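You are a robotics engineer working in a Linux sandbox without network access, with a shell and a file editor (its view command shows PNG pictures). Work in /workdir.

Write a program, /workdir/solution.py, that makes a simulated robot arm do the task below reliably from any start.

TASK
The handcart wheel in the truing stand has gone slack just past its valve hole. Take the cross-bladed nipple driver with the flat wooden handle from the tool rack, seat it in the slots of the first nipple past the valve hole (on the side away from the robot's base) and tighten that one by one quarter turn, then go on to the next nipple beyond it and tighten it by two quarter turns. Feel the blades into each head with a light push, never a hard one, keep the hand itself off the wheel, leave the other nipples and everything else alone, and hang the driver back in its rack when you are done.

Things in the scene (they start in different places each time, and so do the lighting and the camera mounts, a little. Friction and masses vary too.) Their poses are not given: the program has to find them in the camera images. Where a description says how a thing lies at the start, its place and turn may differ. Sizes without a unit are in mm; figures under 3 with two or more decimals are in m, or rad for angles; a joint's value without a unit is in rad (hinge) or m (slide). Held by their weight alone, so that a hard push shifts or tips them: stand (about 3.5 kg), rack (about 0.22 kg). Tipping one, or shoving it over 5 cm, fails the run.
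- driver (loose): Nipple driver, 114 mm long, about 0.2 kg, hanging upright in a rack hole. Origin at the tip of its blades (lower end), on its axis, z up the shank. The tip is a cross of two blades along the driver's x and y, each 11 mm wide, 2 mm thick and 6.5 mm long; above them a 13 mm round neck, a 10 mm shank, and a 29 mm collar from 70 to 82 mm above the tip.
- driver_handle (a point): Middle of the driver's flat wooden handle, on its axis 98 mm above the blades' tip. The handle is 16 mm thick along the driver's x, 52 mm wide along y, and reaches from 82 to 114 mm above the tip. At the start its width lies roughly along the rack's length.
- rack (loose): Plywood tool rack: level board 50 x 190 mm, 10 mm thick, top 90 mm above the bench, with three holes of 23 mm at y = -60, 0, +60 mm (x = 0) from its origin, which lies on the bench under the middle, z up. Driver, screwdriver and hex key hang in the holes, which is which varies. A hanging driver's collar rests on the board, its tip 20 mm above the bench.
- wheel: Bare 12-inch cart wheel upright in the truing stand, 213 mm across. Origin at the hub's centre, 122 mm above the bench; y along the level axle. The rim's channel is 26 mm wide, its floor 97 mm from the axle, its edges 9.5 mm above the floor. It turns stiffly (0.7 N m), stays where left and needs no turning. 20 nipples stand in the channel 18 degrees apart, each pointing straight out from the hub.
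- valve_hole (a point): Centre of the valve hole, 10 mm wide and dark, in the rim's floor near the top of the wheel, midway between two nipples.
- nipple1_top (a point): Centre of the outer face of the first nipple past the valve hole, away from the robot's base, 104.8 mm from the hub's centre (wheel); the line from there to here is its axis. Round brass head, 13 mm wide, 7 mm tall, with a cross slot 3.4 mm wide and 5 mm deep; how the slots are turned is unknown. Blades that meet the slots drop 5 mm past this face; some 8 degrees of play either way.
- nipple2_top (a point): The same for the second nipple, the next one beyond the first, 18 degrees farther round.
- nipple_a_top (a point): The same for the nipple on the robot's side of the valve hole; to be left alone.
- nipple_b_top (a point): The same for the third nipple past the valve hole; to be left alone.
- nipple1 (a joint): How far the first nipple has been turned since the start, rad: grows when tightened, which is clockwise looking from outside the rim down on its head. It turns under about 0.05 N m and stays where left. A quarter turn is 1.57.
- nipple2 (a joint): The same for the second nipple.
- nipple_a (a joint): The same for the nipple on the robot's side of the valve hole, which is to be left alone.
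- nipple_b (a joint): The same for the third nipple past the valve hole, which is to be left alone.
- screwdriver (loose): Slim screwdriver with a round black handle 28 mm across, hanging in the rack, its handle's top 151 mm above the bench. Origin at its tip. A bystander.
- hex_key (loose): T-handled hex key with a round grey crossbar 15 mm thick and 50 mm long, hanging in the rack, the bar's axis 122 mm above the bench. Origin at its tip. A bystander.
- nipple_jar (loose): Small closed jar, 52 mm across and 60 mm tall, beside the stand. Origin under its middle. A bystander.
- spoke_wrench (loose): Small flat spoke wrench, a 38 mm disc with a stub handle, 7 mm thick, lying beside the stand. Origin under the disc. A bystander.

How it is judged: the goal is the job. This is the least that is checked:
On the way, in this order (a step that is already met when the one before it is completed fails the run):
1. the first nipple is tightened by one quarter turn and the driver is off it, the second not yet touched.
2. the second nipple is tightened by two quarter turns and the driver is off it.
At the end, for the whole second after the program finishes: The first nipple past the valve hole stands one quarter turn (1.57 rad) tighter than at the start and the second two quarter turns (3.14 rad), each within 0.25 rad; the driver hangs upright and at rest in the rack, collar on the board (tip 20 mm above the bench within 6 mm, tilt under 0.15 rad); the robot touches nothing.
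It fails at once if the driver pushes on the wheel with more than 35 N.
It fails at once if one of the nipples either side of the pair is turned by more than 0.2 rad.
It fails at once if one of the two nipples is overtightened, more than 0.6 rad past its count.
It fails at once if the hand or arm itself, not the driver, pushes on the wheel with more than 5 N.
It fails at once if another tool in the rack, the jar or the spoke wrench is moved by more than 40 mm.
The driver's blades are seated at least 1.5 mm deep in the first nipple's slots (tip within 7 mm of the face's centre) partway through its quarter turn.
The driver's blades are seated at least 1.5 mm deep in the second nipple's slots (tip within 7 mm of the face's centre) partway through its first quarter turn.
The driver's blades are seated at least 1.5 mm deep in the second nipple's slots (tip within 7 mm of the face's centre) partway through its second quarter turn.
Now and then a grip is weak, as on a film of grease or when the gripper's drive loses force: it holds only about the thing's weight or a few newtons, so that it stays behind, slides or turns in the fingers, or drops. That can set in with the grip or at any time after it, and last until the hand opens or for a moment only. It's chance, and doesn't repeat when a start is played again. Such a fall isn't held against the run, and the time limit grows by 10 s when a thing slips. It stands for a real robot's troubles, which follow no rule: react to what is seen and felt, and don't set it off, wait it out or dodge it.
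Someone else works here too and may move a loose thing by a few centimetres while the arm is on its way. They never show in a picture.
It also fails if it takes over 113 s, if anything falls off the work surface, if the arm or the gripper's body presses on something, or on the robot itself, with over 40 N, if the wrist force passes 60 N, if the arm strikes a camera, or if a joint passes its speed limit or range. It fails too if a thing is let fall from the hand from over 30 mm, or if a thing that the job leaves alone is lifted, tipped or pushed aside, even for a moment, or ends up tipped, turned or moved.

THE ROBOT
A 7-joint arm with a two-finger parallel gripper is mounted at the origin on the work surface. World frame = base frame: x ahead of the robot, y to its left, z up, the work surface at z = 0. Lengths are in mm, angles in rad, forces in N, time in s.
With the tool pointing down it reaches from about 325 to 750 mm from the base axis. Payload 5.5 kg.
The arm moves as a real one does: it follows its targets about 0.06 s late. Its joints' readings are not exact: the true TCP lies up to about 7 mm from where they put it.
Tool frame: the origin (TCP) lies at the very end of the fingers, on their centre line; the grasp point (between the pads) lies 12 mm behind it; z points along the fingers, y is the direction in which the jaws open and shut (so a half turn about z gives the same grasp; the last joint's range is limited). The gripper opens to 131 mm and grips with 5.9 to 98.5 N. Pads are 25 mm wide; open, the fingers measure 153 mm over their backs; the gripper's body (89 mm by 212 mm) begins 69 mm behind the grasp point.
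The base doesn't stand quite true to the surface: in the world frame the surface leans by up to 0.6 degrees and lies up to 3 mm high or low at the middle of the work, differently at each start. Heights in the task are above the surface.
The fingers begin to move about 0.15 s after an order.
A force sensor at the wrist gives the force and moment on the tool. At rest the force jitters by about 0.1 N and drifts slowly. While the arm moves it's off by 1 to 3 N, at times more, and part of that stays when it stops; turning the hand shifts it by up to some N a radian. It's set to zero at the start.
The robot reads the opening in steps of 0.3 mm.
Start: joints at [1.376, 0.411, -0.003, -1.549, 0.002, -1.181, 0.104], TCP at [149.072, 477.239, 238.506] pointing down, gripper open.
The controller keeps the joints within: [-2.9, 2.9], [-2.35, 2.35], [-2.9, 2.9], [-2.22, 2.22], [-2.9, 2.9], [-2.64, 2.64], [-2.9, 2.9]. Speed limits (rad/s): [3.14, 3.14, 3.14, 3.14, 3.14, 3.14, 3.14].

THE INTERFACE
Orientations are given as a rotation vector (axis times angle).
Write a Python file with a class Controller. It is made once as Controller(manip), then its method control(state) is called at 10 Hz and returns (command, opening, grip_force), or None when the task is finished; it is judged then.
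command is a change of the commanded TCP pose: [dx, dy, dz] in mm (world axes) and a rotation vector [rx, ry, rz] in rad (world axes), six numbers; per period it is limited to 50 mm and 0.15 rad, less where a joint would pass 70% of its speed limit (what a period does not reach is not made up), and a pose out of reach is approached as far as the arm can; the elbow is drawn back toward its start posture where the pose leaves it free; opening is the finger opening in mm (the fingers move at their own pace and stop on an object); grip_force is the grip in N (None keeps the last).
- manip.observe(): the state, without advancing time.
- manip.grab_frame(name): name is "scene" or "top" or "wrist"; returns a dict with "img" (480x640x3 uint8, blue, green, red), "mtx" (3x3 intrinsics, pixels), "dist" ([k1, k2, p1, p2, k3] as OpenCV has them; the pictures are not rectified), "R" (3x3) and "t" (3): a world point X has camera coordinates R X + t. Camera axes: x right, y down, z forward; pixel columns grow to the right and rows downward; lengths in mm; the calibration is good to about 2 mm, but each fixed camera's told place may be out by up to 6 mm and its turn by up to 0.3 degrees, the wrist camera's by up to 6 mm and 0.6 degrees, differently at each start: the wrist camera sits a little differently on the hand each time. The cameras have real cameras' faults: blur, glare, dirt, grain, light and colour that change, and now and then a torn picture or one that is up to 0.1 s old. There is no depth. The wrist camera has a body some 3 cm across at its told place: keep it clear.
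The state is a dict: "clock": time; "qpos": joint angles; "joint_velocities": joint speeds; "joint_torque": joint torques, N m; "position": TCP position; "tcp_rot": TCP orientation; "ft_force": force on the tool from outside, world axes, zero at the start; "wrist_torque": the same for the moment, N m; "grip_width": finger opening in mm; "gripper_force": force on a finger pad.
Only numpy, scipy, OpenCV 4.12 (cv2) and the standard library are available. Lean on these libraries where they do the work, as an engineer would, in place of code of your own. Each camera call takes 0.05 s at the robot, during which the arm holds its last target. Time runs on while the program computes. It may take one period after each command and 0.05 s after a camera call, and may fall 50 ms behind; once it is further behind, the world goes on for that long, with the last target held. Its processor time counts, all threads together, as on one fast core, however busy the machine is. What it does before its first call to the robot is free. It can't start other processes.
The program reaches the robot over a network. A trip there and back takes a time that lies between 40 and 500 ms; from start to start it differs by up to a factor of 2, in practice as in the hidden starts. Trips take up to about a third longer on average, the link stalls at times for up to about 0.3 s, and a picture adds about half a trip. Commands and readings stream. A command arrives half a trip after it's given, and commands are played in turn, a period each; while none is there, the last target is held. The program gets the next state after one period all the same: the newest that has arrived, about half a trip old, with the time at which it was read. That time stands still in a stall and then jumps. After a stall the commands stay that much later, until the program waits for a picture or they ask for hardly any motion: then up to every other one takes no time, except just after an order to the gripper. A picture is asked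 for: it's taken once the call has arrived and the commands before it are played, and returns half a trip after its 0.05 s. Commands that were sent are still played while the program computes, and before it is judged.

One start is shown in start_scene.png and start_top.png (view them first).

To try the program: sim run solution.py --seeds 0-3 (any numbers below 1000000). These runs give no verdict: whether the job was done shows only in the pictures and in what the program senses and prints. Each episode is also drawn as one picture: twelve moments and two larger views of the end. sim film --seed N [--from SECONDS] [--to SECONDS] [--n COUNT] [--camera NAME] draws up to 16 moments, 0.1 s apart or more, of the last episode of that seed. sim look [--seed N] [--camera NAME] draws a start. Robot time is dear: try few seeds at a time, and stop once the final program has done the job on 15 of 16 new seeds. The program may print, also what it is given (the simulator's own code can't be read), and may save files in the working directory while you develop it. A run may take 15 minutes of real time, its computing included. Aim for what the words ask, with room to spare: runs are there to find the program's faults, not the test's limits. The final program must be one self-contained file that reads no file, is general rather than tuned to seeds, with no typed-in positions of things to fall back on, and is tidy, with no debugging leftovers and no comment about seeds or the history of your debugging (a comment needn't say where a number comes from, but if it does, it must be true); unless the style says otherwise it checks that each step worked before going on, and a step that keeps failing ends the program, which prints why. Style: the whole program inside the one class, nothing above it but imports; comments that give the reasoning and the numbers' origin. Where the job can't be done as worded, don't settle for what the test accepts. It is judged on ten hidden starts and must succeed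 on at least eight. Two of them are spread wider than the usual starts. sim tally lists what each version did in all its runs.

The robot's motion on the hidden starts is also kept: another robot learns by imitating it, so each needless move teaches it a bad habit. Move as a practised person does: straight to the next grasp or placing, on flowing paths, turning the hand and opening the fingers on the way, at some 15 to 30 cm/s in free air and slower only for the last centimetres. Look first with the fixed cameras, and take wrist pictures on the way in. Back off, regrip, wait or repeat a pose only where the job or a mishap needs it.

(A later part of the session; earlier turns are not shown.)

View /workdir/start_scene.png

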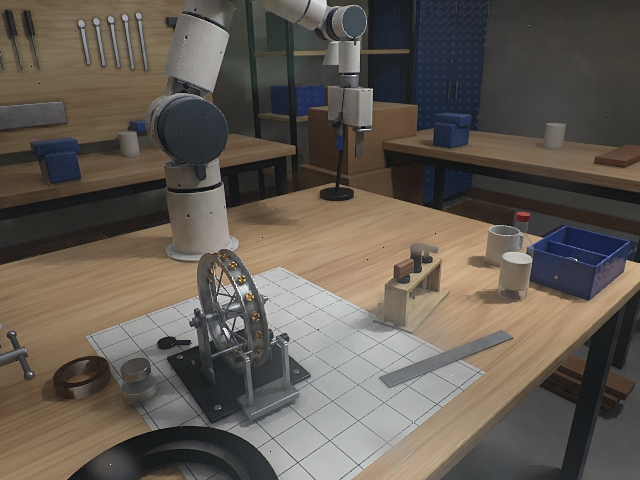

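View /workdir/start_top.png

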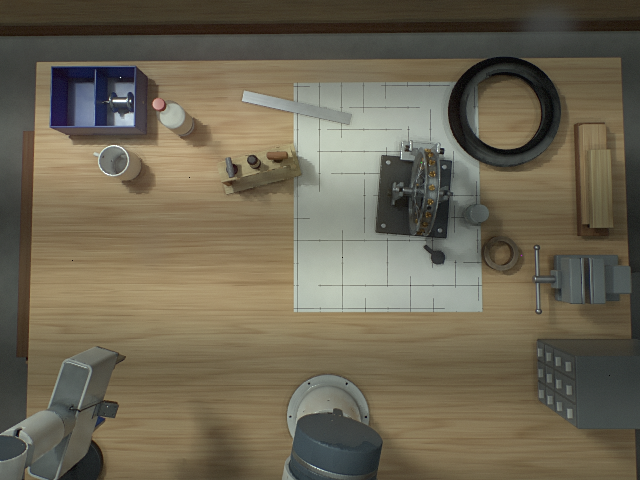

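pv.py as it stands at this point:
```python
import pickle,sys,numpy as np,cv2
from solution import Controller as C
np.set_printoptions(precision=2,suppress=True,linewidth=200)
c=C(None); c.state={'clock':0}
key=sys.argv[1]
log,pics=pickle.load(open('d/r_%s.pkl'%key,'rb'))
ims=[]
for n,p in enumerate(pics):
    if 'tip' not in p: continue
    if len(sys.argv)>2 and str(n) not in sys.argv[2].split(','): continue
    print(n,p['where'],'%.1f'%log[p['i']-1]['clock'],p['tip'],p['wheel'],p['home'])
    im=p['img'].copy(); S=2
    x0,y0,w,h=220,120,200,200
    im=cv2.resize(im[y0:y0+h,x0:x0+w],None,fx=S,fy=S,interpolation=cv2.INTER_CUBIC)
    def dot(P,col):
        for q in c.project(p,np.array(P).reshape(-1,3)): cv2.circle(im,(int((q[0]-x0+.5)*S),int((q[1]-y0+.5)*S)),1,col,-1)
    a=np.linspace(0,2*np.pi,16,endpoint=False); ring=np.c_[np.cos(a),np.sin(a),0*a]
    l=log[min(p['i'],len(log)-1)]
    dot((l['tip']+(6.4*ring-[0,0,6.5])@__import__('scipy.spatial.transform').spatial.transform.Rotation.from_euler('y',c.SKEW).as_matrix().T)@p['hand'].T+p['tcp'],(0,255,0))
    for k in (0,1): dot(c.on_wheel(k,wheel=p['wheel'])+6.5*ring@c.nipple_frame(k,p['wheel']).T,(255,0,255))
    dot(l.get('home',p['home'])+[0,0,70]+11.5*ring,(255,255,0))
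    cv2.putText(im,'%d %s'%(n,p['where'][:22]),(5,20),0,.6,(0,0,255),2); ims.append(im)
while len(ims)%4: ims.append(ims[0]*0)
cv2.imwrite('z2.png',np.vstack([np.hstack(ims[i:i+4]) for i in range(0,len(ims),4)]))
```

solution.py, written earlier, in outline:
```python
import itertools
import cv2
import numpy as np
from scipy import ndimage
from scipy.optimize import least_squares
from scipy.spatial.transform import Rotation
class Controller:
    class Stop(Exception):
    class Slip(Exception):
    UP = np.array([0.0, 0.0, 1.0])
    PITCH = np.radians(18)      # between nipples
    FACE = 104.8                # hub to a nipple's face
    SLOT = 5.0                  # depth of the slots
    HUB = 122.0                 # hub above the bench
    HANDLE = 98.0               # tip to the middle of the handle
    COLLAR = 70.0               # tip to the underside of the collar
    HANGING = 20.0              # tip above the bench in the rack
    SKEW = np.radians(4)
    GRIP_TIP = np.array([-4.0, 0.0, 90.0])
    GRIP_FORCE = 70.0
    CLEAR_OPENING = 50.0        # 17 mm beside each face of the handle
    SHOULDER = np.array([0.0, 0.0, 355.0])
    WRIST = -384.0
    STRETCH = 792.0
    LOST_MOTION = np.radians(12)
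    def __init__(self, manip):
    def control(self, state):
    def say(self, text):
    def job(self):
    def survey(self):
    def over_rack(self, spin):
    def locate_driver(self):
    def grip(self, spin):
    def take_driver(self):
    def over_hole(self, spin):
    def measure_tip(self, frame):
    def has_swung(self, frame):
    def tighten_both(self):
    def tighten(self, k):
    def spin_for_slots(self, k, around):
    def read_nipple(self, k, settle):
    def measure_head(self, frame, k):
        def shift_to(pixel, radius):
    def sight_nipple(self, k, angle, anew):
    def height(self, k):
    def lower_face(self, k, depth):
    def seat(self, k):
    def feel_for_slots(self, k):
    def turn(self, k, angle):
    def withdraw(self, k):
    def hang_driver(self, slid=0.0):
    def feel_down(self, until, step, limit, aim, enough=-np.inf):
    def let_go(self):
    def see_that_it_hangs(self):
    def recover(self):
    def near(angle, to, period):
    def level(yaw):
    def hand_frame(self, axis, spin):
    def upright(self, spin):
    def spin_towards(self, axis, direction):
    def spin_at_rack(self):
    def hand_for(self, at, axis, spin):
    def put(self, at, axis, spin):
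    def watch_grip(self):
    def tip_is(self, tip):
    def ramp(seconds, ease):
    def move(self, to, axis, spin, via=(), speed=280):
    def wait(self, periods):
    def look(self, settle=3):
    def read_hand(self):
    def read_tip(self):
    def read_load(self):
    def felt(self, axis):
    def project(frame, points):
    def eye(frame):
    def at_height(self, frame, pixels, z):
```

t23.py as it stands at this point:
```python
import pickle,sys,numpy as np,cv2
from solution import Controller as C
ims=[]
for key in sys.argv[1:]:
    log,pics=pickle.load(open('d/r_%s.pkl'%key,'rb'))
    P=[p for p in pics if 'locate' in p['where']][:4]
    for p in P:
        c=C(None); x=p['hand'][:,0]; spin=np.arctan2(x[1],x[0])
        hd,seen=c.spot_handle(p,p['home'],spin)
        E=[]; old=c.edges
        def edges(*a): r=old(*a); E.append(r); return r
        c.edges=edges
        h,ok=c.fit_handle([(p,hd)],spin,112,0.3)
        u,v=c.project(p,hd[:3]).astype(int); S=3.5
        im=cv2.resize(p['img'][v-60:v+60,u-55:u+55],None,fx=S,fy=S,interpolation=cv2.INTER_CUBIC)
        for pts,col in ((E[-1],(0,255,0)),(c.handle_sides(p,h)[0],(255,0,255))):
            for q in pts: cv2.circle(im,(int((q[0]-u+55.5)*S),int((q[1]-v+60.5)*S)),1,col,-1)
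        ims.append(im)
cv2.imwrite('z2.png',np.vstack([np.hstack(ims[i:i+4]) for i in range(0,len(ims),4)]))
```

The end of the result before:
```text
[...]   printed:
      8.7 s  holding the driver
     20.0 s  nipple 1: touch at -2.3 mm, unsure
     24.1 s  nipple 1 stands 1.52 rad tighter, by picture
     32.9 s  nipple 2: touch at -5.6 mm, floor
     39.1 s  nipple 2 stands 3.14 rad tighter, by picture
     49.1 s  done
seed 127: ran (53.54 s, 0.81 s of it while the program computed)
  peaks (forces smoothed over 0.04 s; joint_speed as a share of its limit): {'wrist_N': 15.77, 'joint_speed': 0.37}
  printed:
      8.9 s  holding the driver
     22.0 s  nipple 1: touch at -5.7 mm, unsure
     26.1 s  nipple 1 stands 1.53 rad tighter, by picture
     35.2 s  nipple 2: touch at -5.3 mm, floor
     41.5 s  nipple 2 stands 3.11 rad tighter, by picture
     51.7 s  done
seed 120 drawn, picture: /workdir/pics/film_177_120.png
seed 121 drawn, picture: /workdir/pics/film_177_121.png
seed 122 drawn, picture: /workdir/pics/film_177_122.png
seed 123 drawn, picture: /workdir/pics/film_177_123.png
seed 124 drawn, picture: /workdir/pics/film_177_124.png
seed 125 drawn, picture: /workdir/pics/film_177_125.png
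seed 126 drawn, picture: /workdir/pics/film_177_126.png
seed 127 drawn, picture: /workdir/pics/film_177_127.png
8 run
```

```bash
cd /workdir && python3 mkdev.py; sim run dev.py --seeds 120,123,124
```

```text
seed 120: ran (14.88 s, 0.66 s of it while the program computed)
  peaks (forces smoothed over 0.04 s; joint_speed as a share of its limit): {'wrist_N': 3.76, 'joint_speed': 0.21}
  printed:
    key 2401
      9.0 s  holding the driver
    Stopped: the wrist camera cannot place the nipples
seed 123: ran (60.32 s, 1.54 s of it while the program computed)
  peaks (forces smoothed over 0.04 s; joint_speed as a share of its limit): {'wrist_N': 13.53, 'joint_speed': 0.32}
  printed:
    key 3374
     13.7 s  holding the driver
     26.5 s  nipple 1: touch at -5.8 mm, floor
     30.6 s  nipple 1 stands 1.60 rad tighter, by picture
     38.7 s  nipple 2: touch at 0.0 mm, face
     41.2 s  nipple 2: the blades have dropped in
     47.6 s  the driver has shifted in the fingers
     47.6 s  nipple 2 stands 3.24 rad tighter, by picture
     58.5 s  done
seed 124: ran (61.29 s, 1.65 s of it while the program computed)
  peaks (forces smoothed over 0.04 s; joint_speed as a share of its limit): {'wrist_N': 16.2, 'joint_speed': 0.53}
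  printed:
    key 8985
      7.8 s  the fingers are empty
     13.7 s  holding the driver
     18.8 s  the slots of nipple 1 do not show
     29.8 s  nipple 1: touch at -6.6 mm, floor
     33.9 s  nipple 1 stands 1.60 rad tighter, by picture
     43.4 s  nipple 2: touch at -3.1 mm, floor
     49.7 s  nipple 2 stands 3.12 rad tighter, by picture
     59.5 s  done
seed 120 drawn, picture: /workdir/pics/film_180_120.png
seed 123 drawn, picture: /workdir/pics/film_180_123.png
seed 124 drawn, picture: /workdir/pics/film_180_124.png
3 run
```

```bash
cd /workdir && python3 pv.py 3374; cp z2.png z3.png; python3 pv.py 8985; cp z2.png z4.png; python3 - <<'E'
import pickle,cv2,numpy as np
from solution import Controller as C
np.set_printoptions(precision=2,suppress=True,linewidth=200)
log,pics=pickle.load(open('d/r_2401.pkl','rb'))
c=C(None); ims=[]
for p in [pics[0]]+pics[-3:]:
    w,ok=c.find_wheel(p); print(p['name'],w,ok); im=p['img'].copy()
    for k in range(-3,4):
        q=c.project(p,c.on_wheel(k,101,w)); cv2.circle(im,tuple(int(x) for x in q),2 if k else 4,(255,0,255),1)
    ims.append(im)
cv2.imwrite('z2.png',np.vstack([np.hstack(ims[:2]),np.hstack(ims[2:])]))
E
```

View /workdir/z2.png

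View /workdir/z3.png

View /workdir/z4.png

```text
3 take_driver/locate_driver/look/look/wait 3.1 [-4.  0. 90.] [ 464.44 -221.22  122.     -0.38   -0.01] [412.5 212.5  20. ]
4 take_driver/locate_driver/look/look/wait 4.4 [-4.  0. 90.] [ 464.44 -221.22  122.     -0.38   -0.01] [408.5 208.5  20. ]
5 take_driver/locate_driver/look/look/wait 5.8 [-4.  0. 90.] [ 464.44 -221.22  122.     -0.38   -0.01] [410.5  206.    23.58]
6 take_driver/locate_driver/look/look/wait 7.1 [-4.  0. 90.] [ 464.44 -221.22  122.     -0.38   -0.01] [406.5  208.    23.58]
7 take_driver/locate_driver/look/look/wait 8.6 [-4.  0. 90.] [ 464.44 -221.22  122.     -0.38   -0.01] [410.   205.5   23.58]
8 take_driver/locate_driver/look/look/wait 9.9 [-4.  0. 90.] [ 464.44 -221.22  122.     -0.38   -0.01] [406.   209.    23.58]
9 take_driver/look/look/wait 13.6 [-4.52  0.   89.21] [ 464.44 -221.22  122.     -0.38   -0.01] [411.04 206.49  23.58]
10 look/look/wait 16.5 [-4.75 -0.23 89.21] [ 464.44 -221.22  122.     -0.38   -0.01] [411.04 206.49  23.58]
11 tighten/sight_nipple/read_nipple/look/look/wait 18.3 [-4.75 -0.23 89.21] [ 457.09 -227.02  123.63   -0.38   -0.  ] [411.04 206.49  23.58]
12 tighten/read_nipple/look/look/wait 30.5 [-4.63 -0.2  89.21] [ 455.54 -227.11  122.85   -0.38   -0.  ] [411.04 206.49  23.58]
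13 tighten/sight_nipple/read_nipple/look/look/wait 32.7 [-4.64 -0.29 89.21] [ 457.47 -228.11  122.85   -0.38   -0.  ] [411.04 206.49  23.58]
14 tighten/read_nipple/look/look/wait 47.5 [-4.62 -0.31 89.21] [ 458.5  -226.07  123.12   -0.38   -0.  ] [411.04 206.49  23.58]
15 hang_driver/look/look/wait 50.5 [-1.18  1.85 89.21] [ 456.69 -229.31  123.27   -0.38   -0.  ] [411.04 206.49  23.58]
16 hang_driver/see_that_it_hangs/look/look/wait 58.4 [-4.  0. 90.] [ 456.69 -229.31  123.27   -0.38   -0.  ] [412.44 202.99  23.58]
3 take_driver/locate_driver/look/look/wait 3.6 [-4.  0. 90.] [609.16 -94.93 122.     0.55  -0.01] [510.  132.5  20. ]
4 take_driver/locate_driver/look/look/wait 4.8 [-4.  0. 90.] [609.16 -94.93 122.     0.55  -0.01] [500. 136.  20.]
5 recover/see_that_it_hangs/look/look/wait 8.9 [-4.  0. 90.] [609.16 -94.93 122.     0.55  -0.01] [501.77 133.52  17.84]
6 take_driver/locate_driver/look/look/wait 9.9 [-4.  0. 90.] [609.16 -94.93 122.     0.55  -0.01] [501.77 133.52  17.84]
7 take_driver/look/look/wait 13.6 [-5.9  0.  89.7] [609.16 -94.93 122.     0.55  -0.01] [499.02 135.56  17.84]
8 look/look/wait 15.9 [-5.9  0.  89.7] [609.16 -94.93 122.     0.55  -0.01] [499.02 135.56  17.84]
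9 tighten/sight_nipple/read_nipple/look/look/wait 17.9 [-5.9  0.  89.7] [598.93 -97.34 118.75   0.56   0.02] [499.02 135.56  17.84]
10 tighten/sight_nipple/read_nipple/look/look/wait 18.7 [-5.9  0.  89.7] [598.93 -97.34 118.75   0.56   0.02] [499.02 135.56  17.84]
11 tighten/sight_nipple/read_nipple/look/look/wait 21.3 [-5.9  0.  89.7] [598.93 -97.34 118.75   0.56   0.02] [499.02 135.56  17.84]
12 tighten/read_nipple/look/look/wait 33.8 [-7.55 -0.45 89.7 ] [599.84 -99.49 117.14   0.56   0.02] [499.02 135.56  17.84]
13 tighten/sight_nipple/read_nipple/look/look/wait 38.2 [-7.52 -0.42 89.7 ] [ 598.06 -101.29  117.17    0.56    0.02] [499.02 135.56  17.84]
14 tighten/read_nipple/look/look/wait 49.6 [-7.51 -0.4  89.7 ] [599.86 -96.96 117.88   0.56   0.02] [499.02 135.56  17.84]
15 hang_driver/look/look/wait 52.0 [-7.5  -0.41 89.7 ] [ 599.66 -100.15  118.52    0.56    0.02] [499.02 135.56  17.84]
16 hang_driver/see_that_it_hangs/look/look/wait 59.4 [-4.  0. 90.] [ 599.66 -100.15  118.52    0.56    0.02] [499.72 128.56  17.84]
top [ 580.62 -190.66  122.      0.19   -0.13] True
wrist [ 584.81 -188.57  122.      0.2    -0.17] False
wrist [ 584.9  -188.6   122.      0.21   -0.18] False
wrist [ 572.02 -191.26  122.      0.18   -0.03] False
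```

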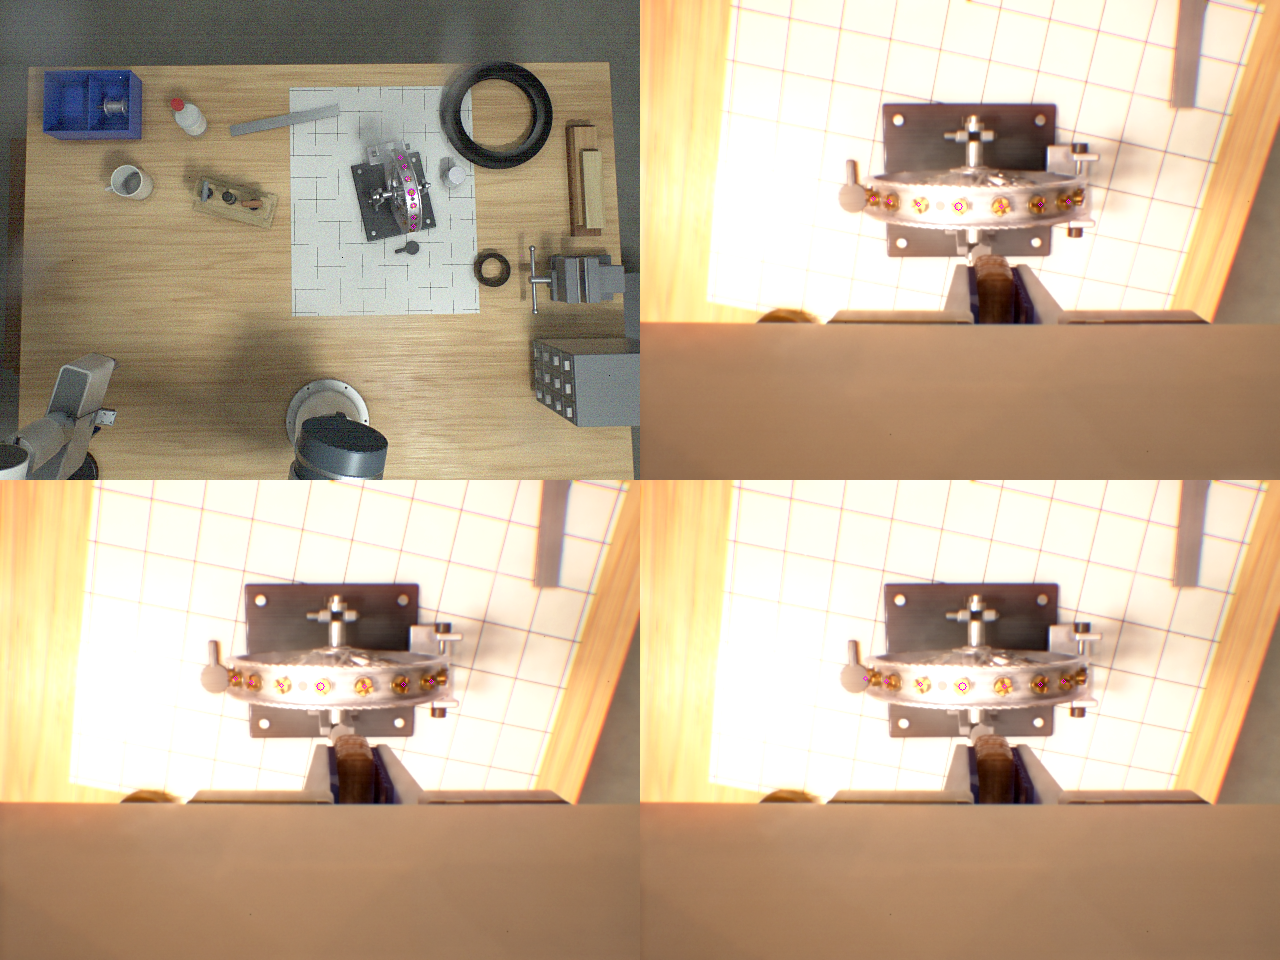

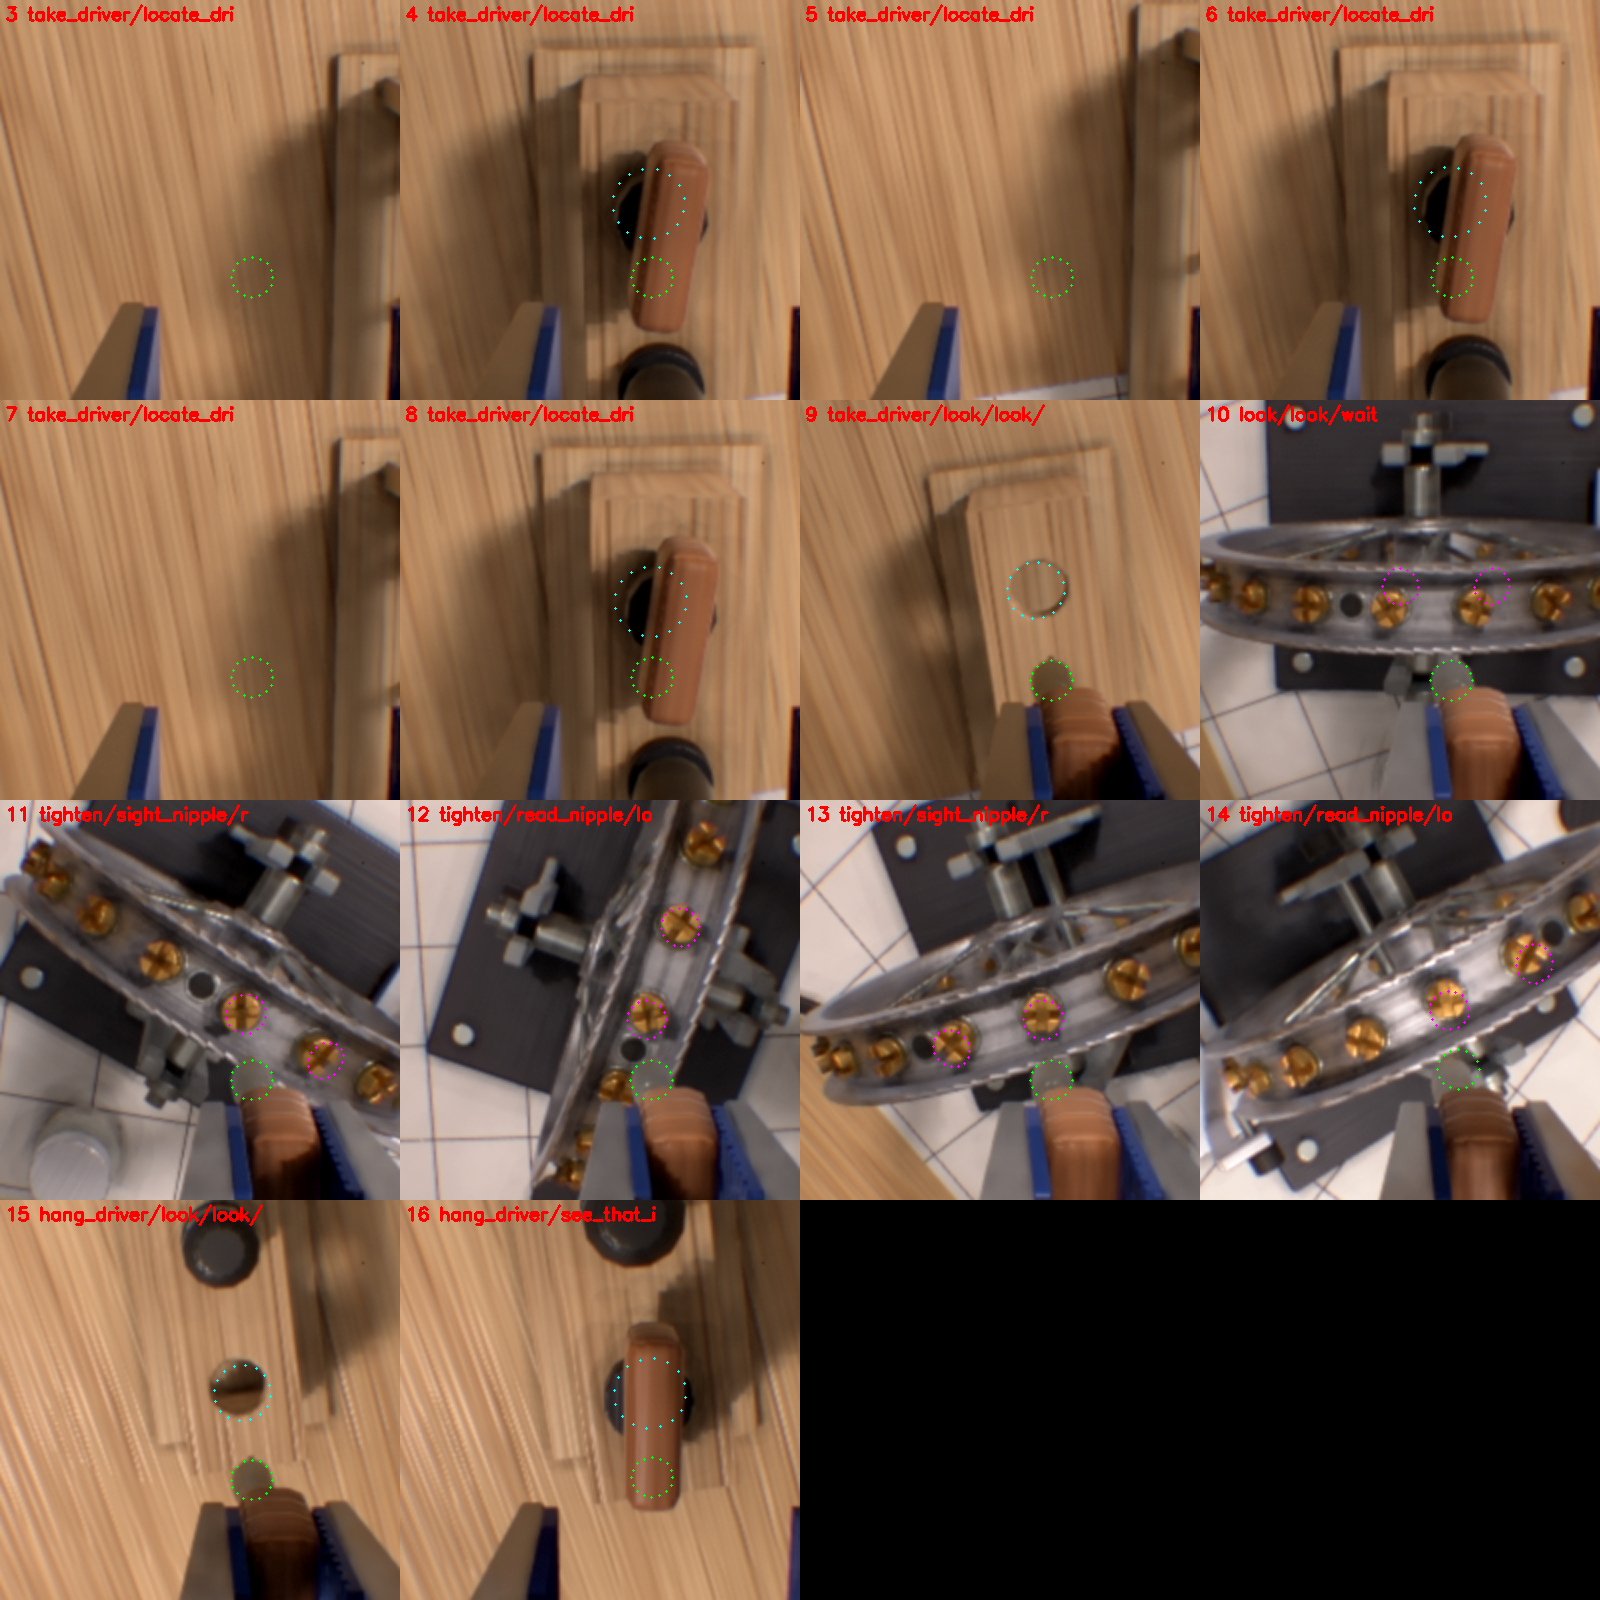

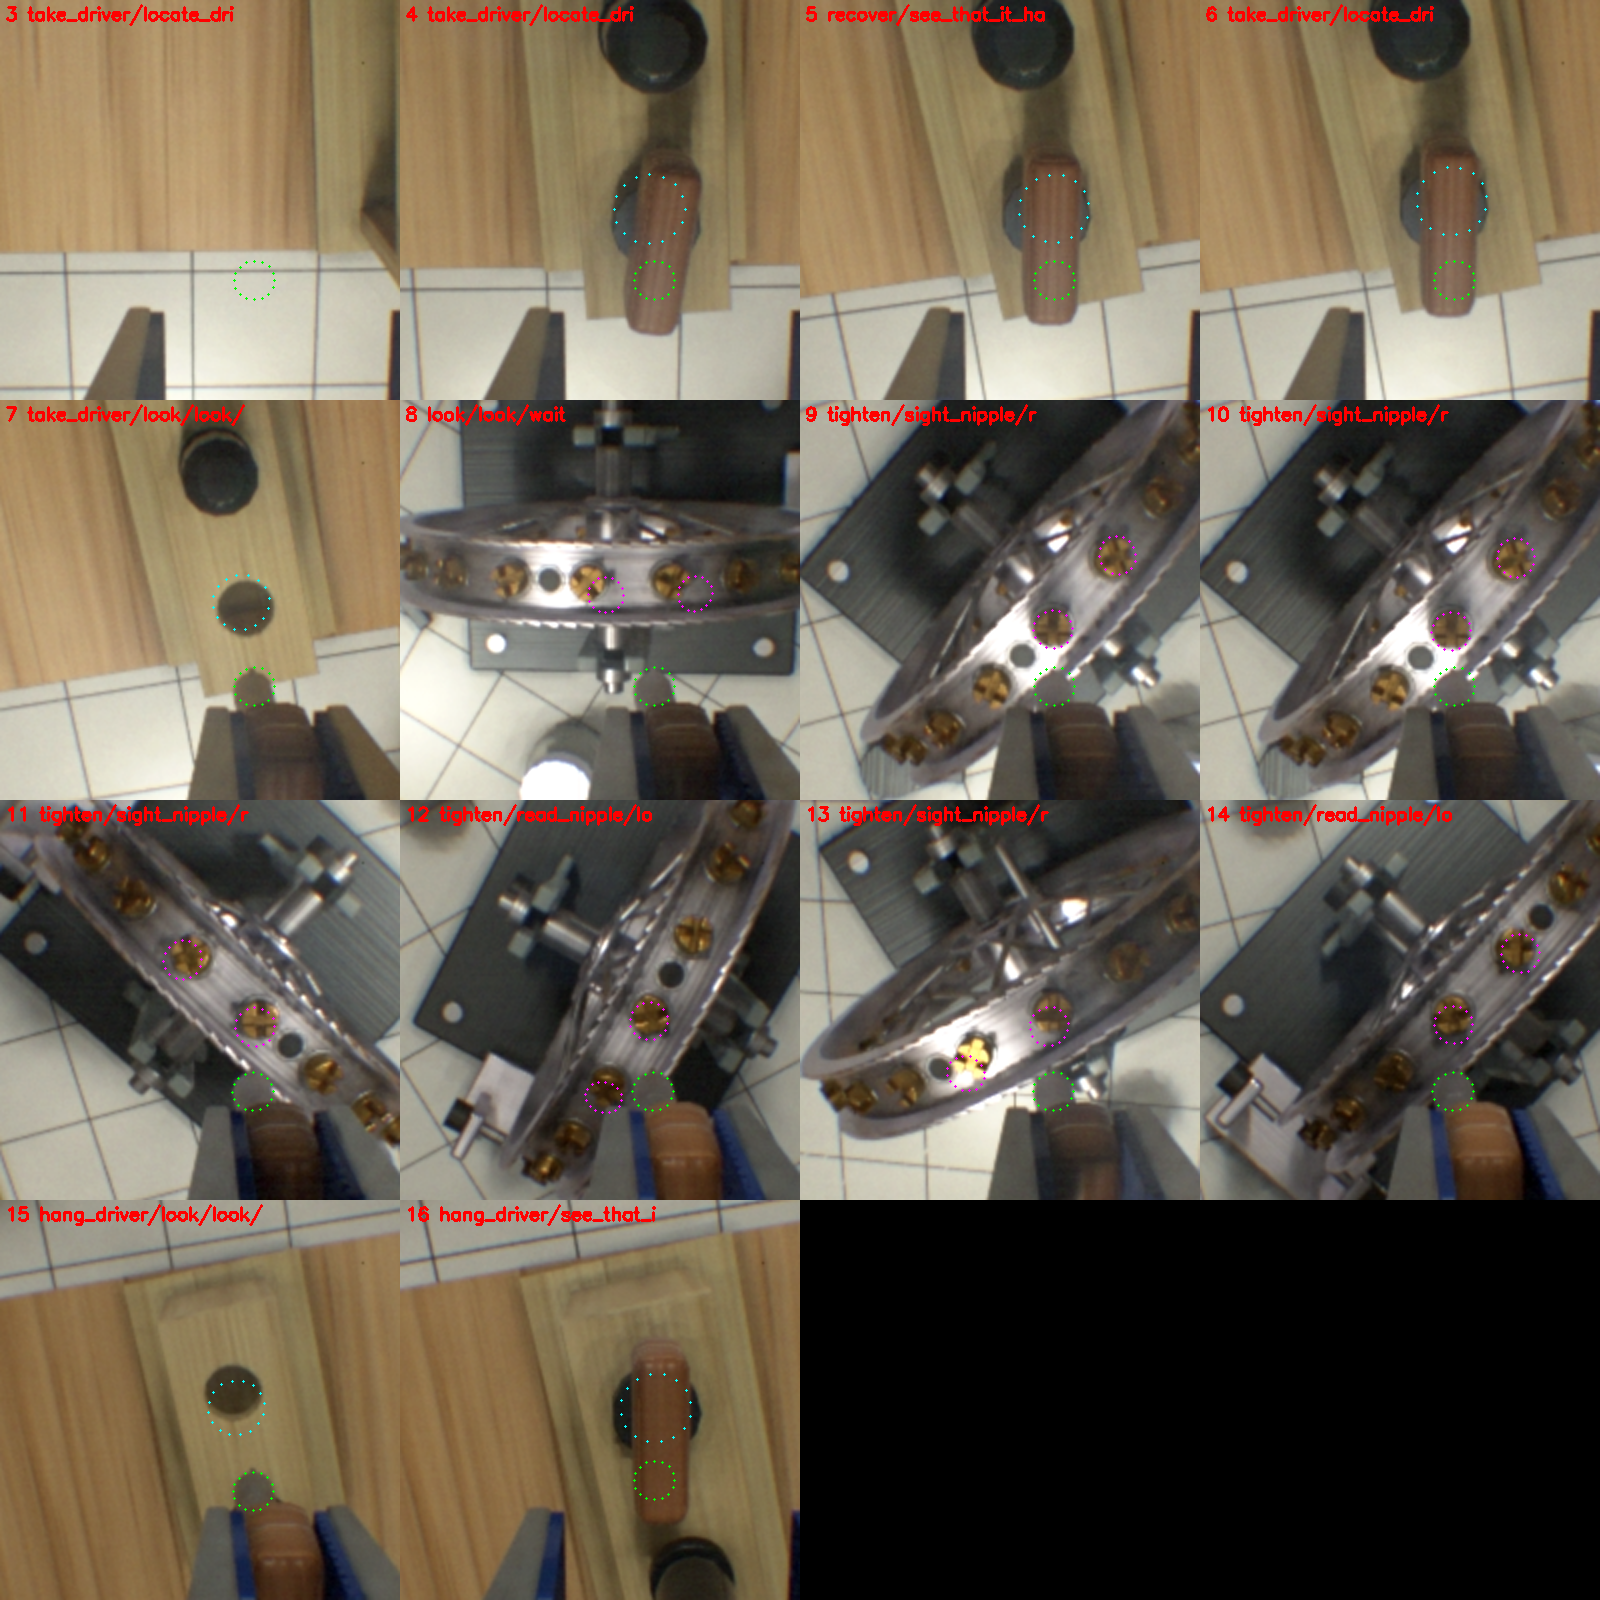

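```bash
cd /workdir && cat > t23.py <<'E'
import pickle,sys,numpy as np,cv2
from solution import Controller as C
ims=[]
for key in sys.argv[1:]:
    log,pics=pickle.load(open('d/r_%s.pkl'%key,'rb'))
    P=[p for p in pics if 'locate' in p['where']][1::2]
    for p in P:
        c=C(None); x=p['hand'][:,0]; spin=np.arctan2(x[1],x[0])
        hd,seen=c.spot_handle(p,np.r_[p['home'][:2],log[-1]['tcp'][2]*0+pics[-1]['home'][2]],spin)
        E=[]; old=c.edges
        def edges(*a): r=old(*a); E.append(r); return r
        c.edges=edges
        h,ok=c.fit_handle(p,hd); print(hd,h,seen,ok)
        u,v=c.project(p,hd[:3]).astype(int); S=3.5
        im=cv2.resize(p['img'][v-60:v+60,u-55:u+55],None,fx=S,fy=S,interpolation=cv2.INTER_CUBIC)
        for pts,col in ((E[-1],(0,255,0)),(c.handle_sides(p,h)[0],(255,0,255)),(c.handle_sides(p,hd)[0],(255,255,0))):
            for q in pts: cv2.circle(im,(int((q[0]-u+55.5)*S),int((q[1]-v+60.5)*S)),1,col,-1)
        ims.append(im)
while len(ims)%4: ims.append(ims[0]*0)
cv2.imwrite('z2.png',np.vstack([np.hstack(ims[i:i+4]) for i in range(0,len(ims),4)]))
E
python3 t23.py 3374 8044; cat plot.py; python3 plot.py 3374
python3 - <<'E'
import pickle,numpy as np
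from solution import Controller as C
log,pics=pickle.load(open('d/r_3374.pkl','rb')); c=C(None)
P=[p for p in pics if 'locate' in p['where']]
print([c.find_bench(a,b) for a,b in zip(P,P[1:])])
for p in pics[9:16]: print(c.fit_neck([p],p['tip']), c.fit_neck([p],pics[11]['tip']))
E
```

View /workdir/z2.png

View /workdir/z1.png

```text
[410.5        206.         121.57944007   1.29473037] [411.49294841 205.71869794 121.57944007   1.26702353] True False
[410.         205.5        121.57944007   1.2913604 ] [411.31955715 205.12136137 121.57944007   1.27190861] True False
[411.         206.5        121.57944007   1.29197449] [411.03781691 206.48917381 121.57944007   1.27331029] True True
[488.5        159.5        114.92588824   1.11989099] [486.35180212 160.54009757 114.92588824   1.0560245 ] True True
import pickle,sys,numpy as np,cv2
from scipy.spatial.transform import Rotation as Ro
from solution import Controller as C
c=C(None); rows=[]
def panel(t,ys,lo,hi,title,tags,H=150,W=940):
    im=np.full((H,W,3),255,np.uint8); X=lambda t_:((t_-t[0])/(t[-1]-t[0]+1e-9)*(W-1)).astype(int); Y=lambda y:np.clip((hi-y)/(hi-lo)*H,0,H-1).astype(int)
    for g in np.linspace(lo,hi,7): cv2.line(im,(0,int(Y(g))),(W,int(Y(g))),(225,225,225)); cv2.putText(im,'%g'%round(g,3),(0,int(Y(g))+4),0,.35,(0,0,0))
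    for i in range(1,len(t)):
        if tags[i]!=tags[i-1]: cv2.line(im,(int(X(t[i])),0),(int(X(t[i])),H),(170,170,170))
    for y,col in zip(ys.T,[(0,0,255),(0,160,0),(255,0,0),(0,0,0),(200,0,200)]): cv2.polylines(im,[np.c_[X(t),Y(y)].astype(np.int32)],False,col)
    cv2.putText(im,title,(40,12),0,.45,(0,0,0)); return im
for key in sys.argv[1:]:
    log,pics=pickle.load(open('d/r_%s.pkl'%key,'rb')); segs=[];cur=[]
    for l in log:
        if any(x in l['tag'].split('/') for x in('seat','turn','withdraw')) and l['zero'] is not None: cur.append(l)
        elif cur: segs.append(cur); cur=[]
    row=[]
    for s in segs[:2]:
        s=[l for l in s if l['tag']!='tighten/seat/move']; w=s[-1]['wheel']; k=int(np.argmin([np.linalg.norm(s[0]['position']+s[0]['hand']@s[0]['tip']-c.on_wheel(k,wheel=w)) for k in (0,1)])); N=c.nipple_frame(k,w); o=c.on_wheel(k,wheel=w)
        t=np.arange(len(s))*.1; tags=[l['tag'] for l in s]; R=[Ro.from_rotvec(l['tcp_rot']).as_matrix() for l in s]
        pos=np.array([N.T@(l['position']+r@l['tip']-o) for l,r in zip(s,R)]); cmd=np.array([N.T@(l['tcp']+l['hand']@l['tip']-o) for l in s])
        F=[];tw=[]
        for l in s:
            c.state,c.zero,c.tip=l,l['zero'],l['tip']; q=c.felt(N[:,2]); F.append(np.r_[(N.T@q[1])[:2],q[0]]); tw.append(c.felt(N[:,2])[2])
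        row.append(np.vstack([panel(t,np.c_[pos,cmd[:,2]],-9,9,'%s n%d pos %.1fs'%(key,k,t[-1]),tags),panel(t,np.array(F),-6,18,'F',tags),panel(t,np.array(tw)[:,None],-.04,.08,'twist',tags)]))
    rows.append(np.hstack(row+[row[0]*0]*(2-len(row))))
cv2.imwrite('z1.png',np.vstack(rows))
[(np.float64(3.579440073750291), np.True_), (np.float64(2.3135879272478235), np.True_), (np.float64(2.3773929465918613), np.True_), (np.float64(3.0331200438275694), np.True_), (np.float64(3.0624804031759183), np.True_)]
(array([-4.75227661, -0.22568575, 89.21474684]), np.float32(0.5553077)) (array([-4.74406829, -0.22397263, 89.21474684]), np.float32(0.5532102))
(array([-4.37097351, -0.16265756, 89.21474684]), np.float32(0.36858904)) (array([-4.37097351, -0.16265756, 89.21474684]), np.float32(0.36858904))
(array([-4.65318474, -0.393925  , 89.21474684]), np.float32(0.14512084)) (array([-4.65318474, -0.393925  , 89.21474684]), np.float32(0.14512084))
(array([-3.6008928 , -0.574232  , 89.21474684]), np.float32(0.19060159)) (array([-3.57030767, -0.35974815, 89.21474684]), np.float32(0.18710977))
(array([-7.72168356,  1.15900496, 89.21474684]), np.float32(0.12514357)) (array([-7.76195309,  1.15873938, 89.21474684]), np.float32(0.13246894))
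(array([-1.17522787,  1.85276822, 89.21474684]), np.float32(0.3735312)) (array([-1.19378172,  1.82146058, 89.21474684]), np.float32(0.35849392))
(array([-4.72208074e+00, -8.32638405e-02,  8.92147468e+01]), np.float32(0.55079335)) (array([-4.71794734e+00, -8.30625876e-02,  8.92147468e+01]), np.float32(0.552543))
```

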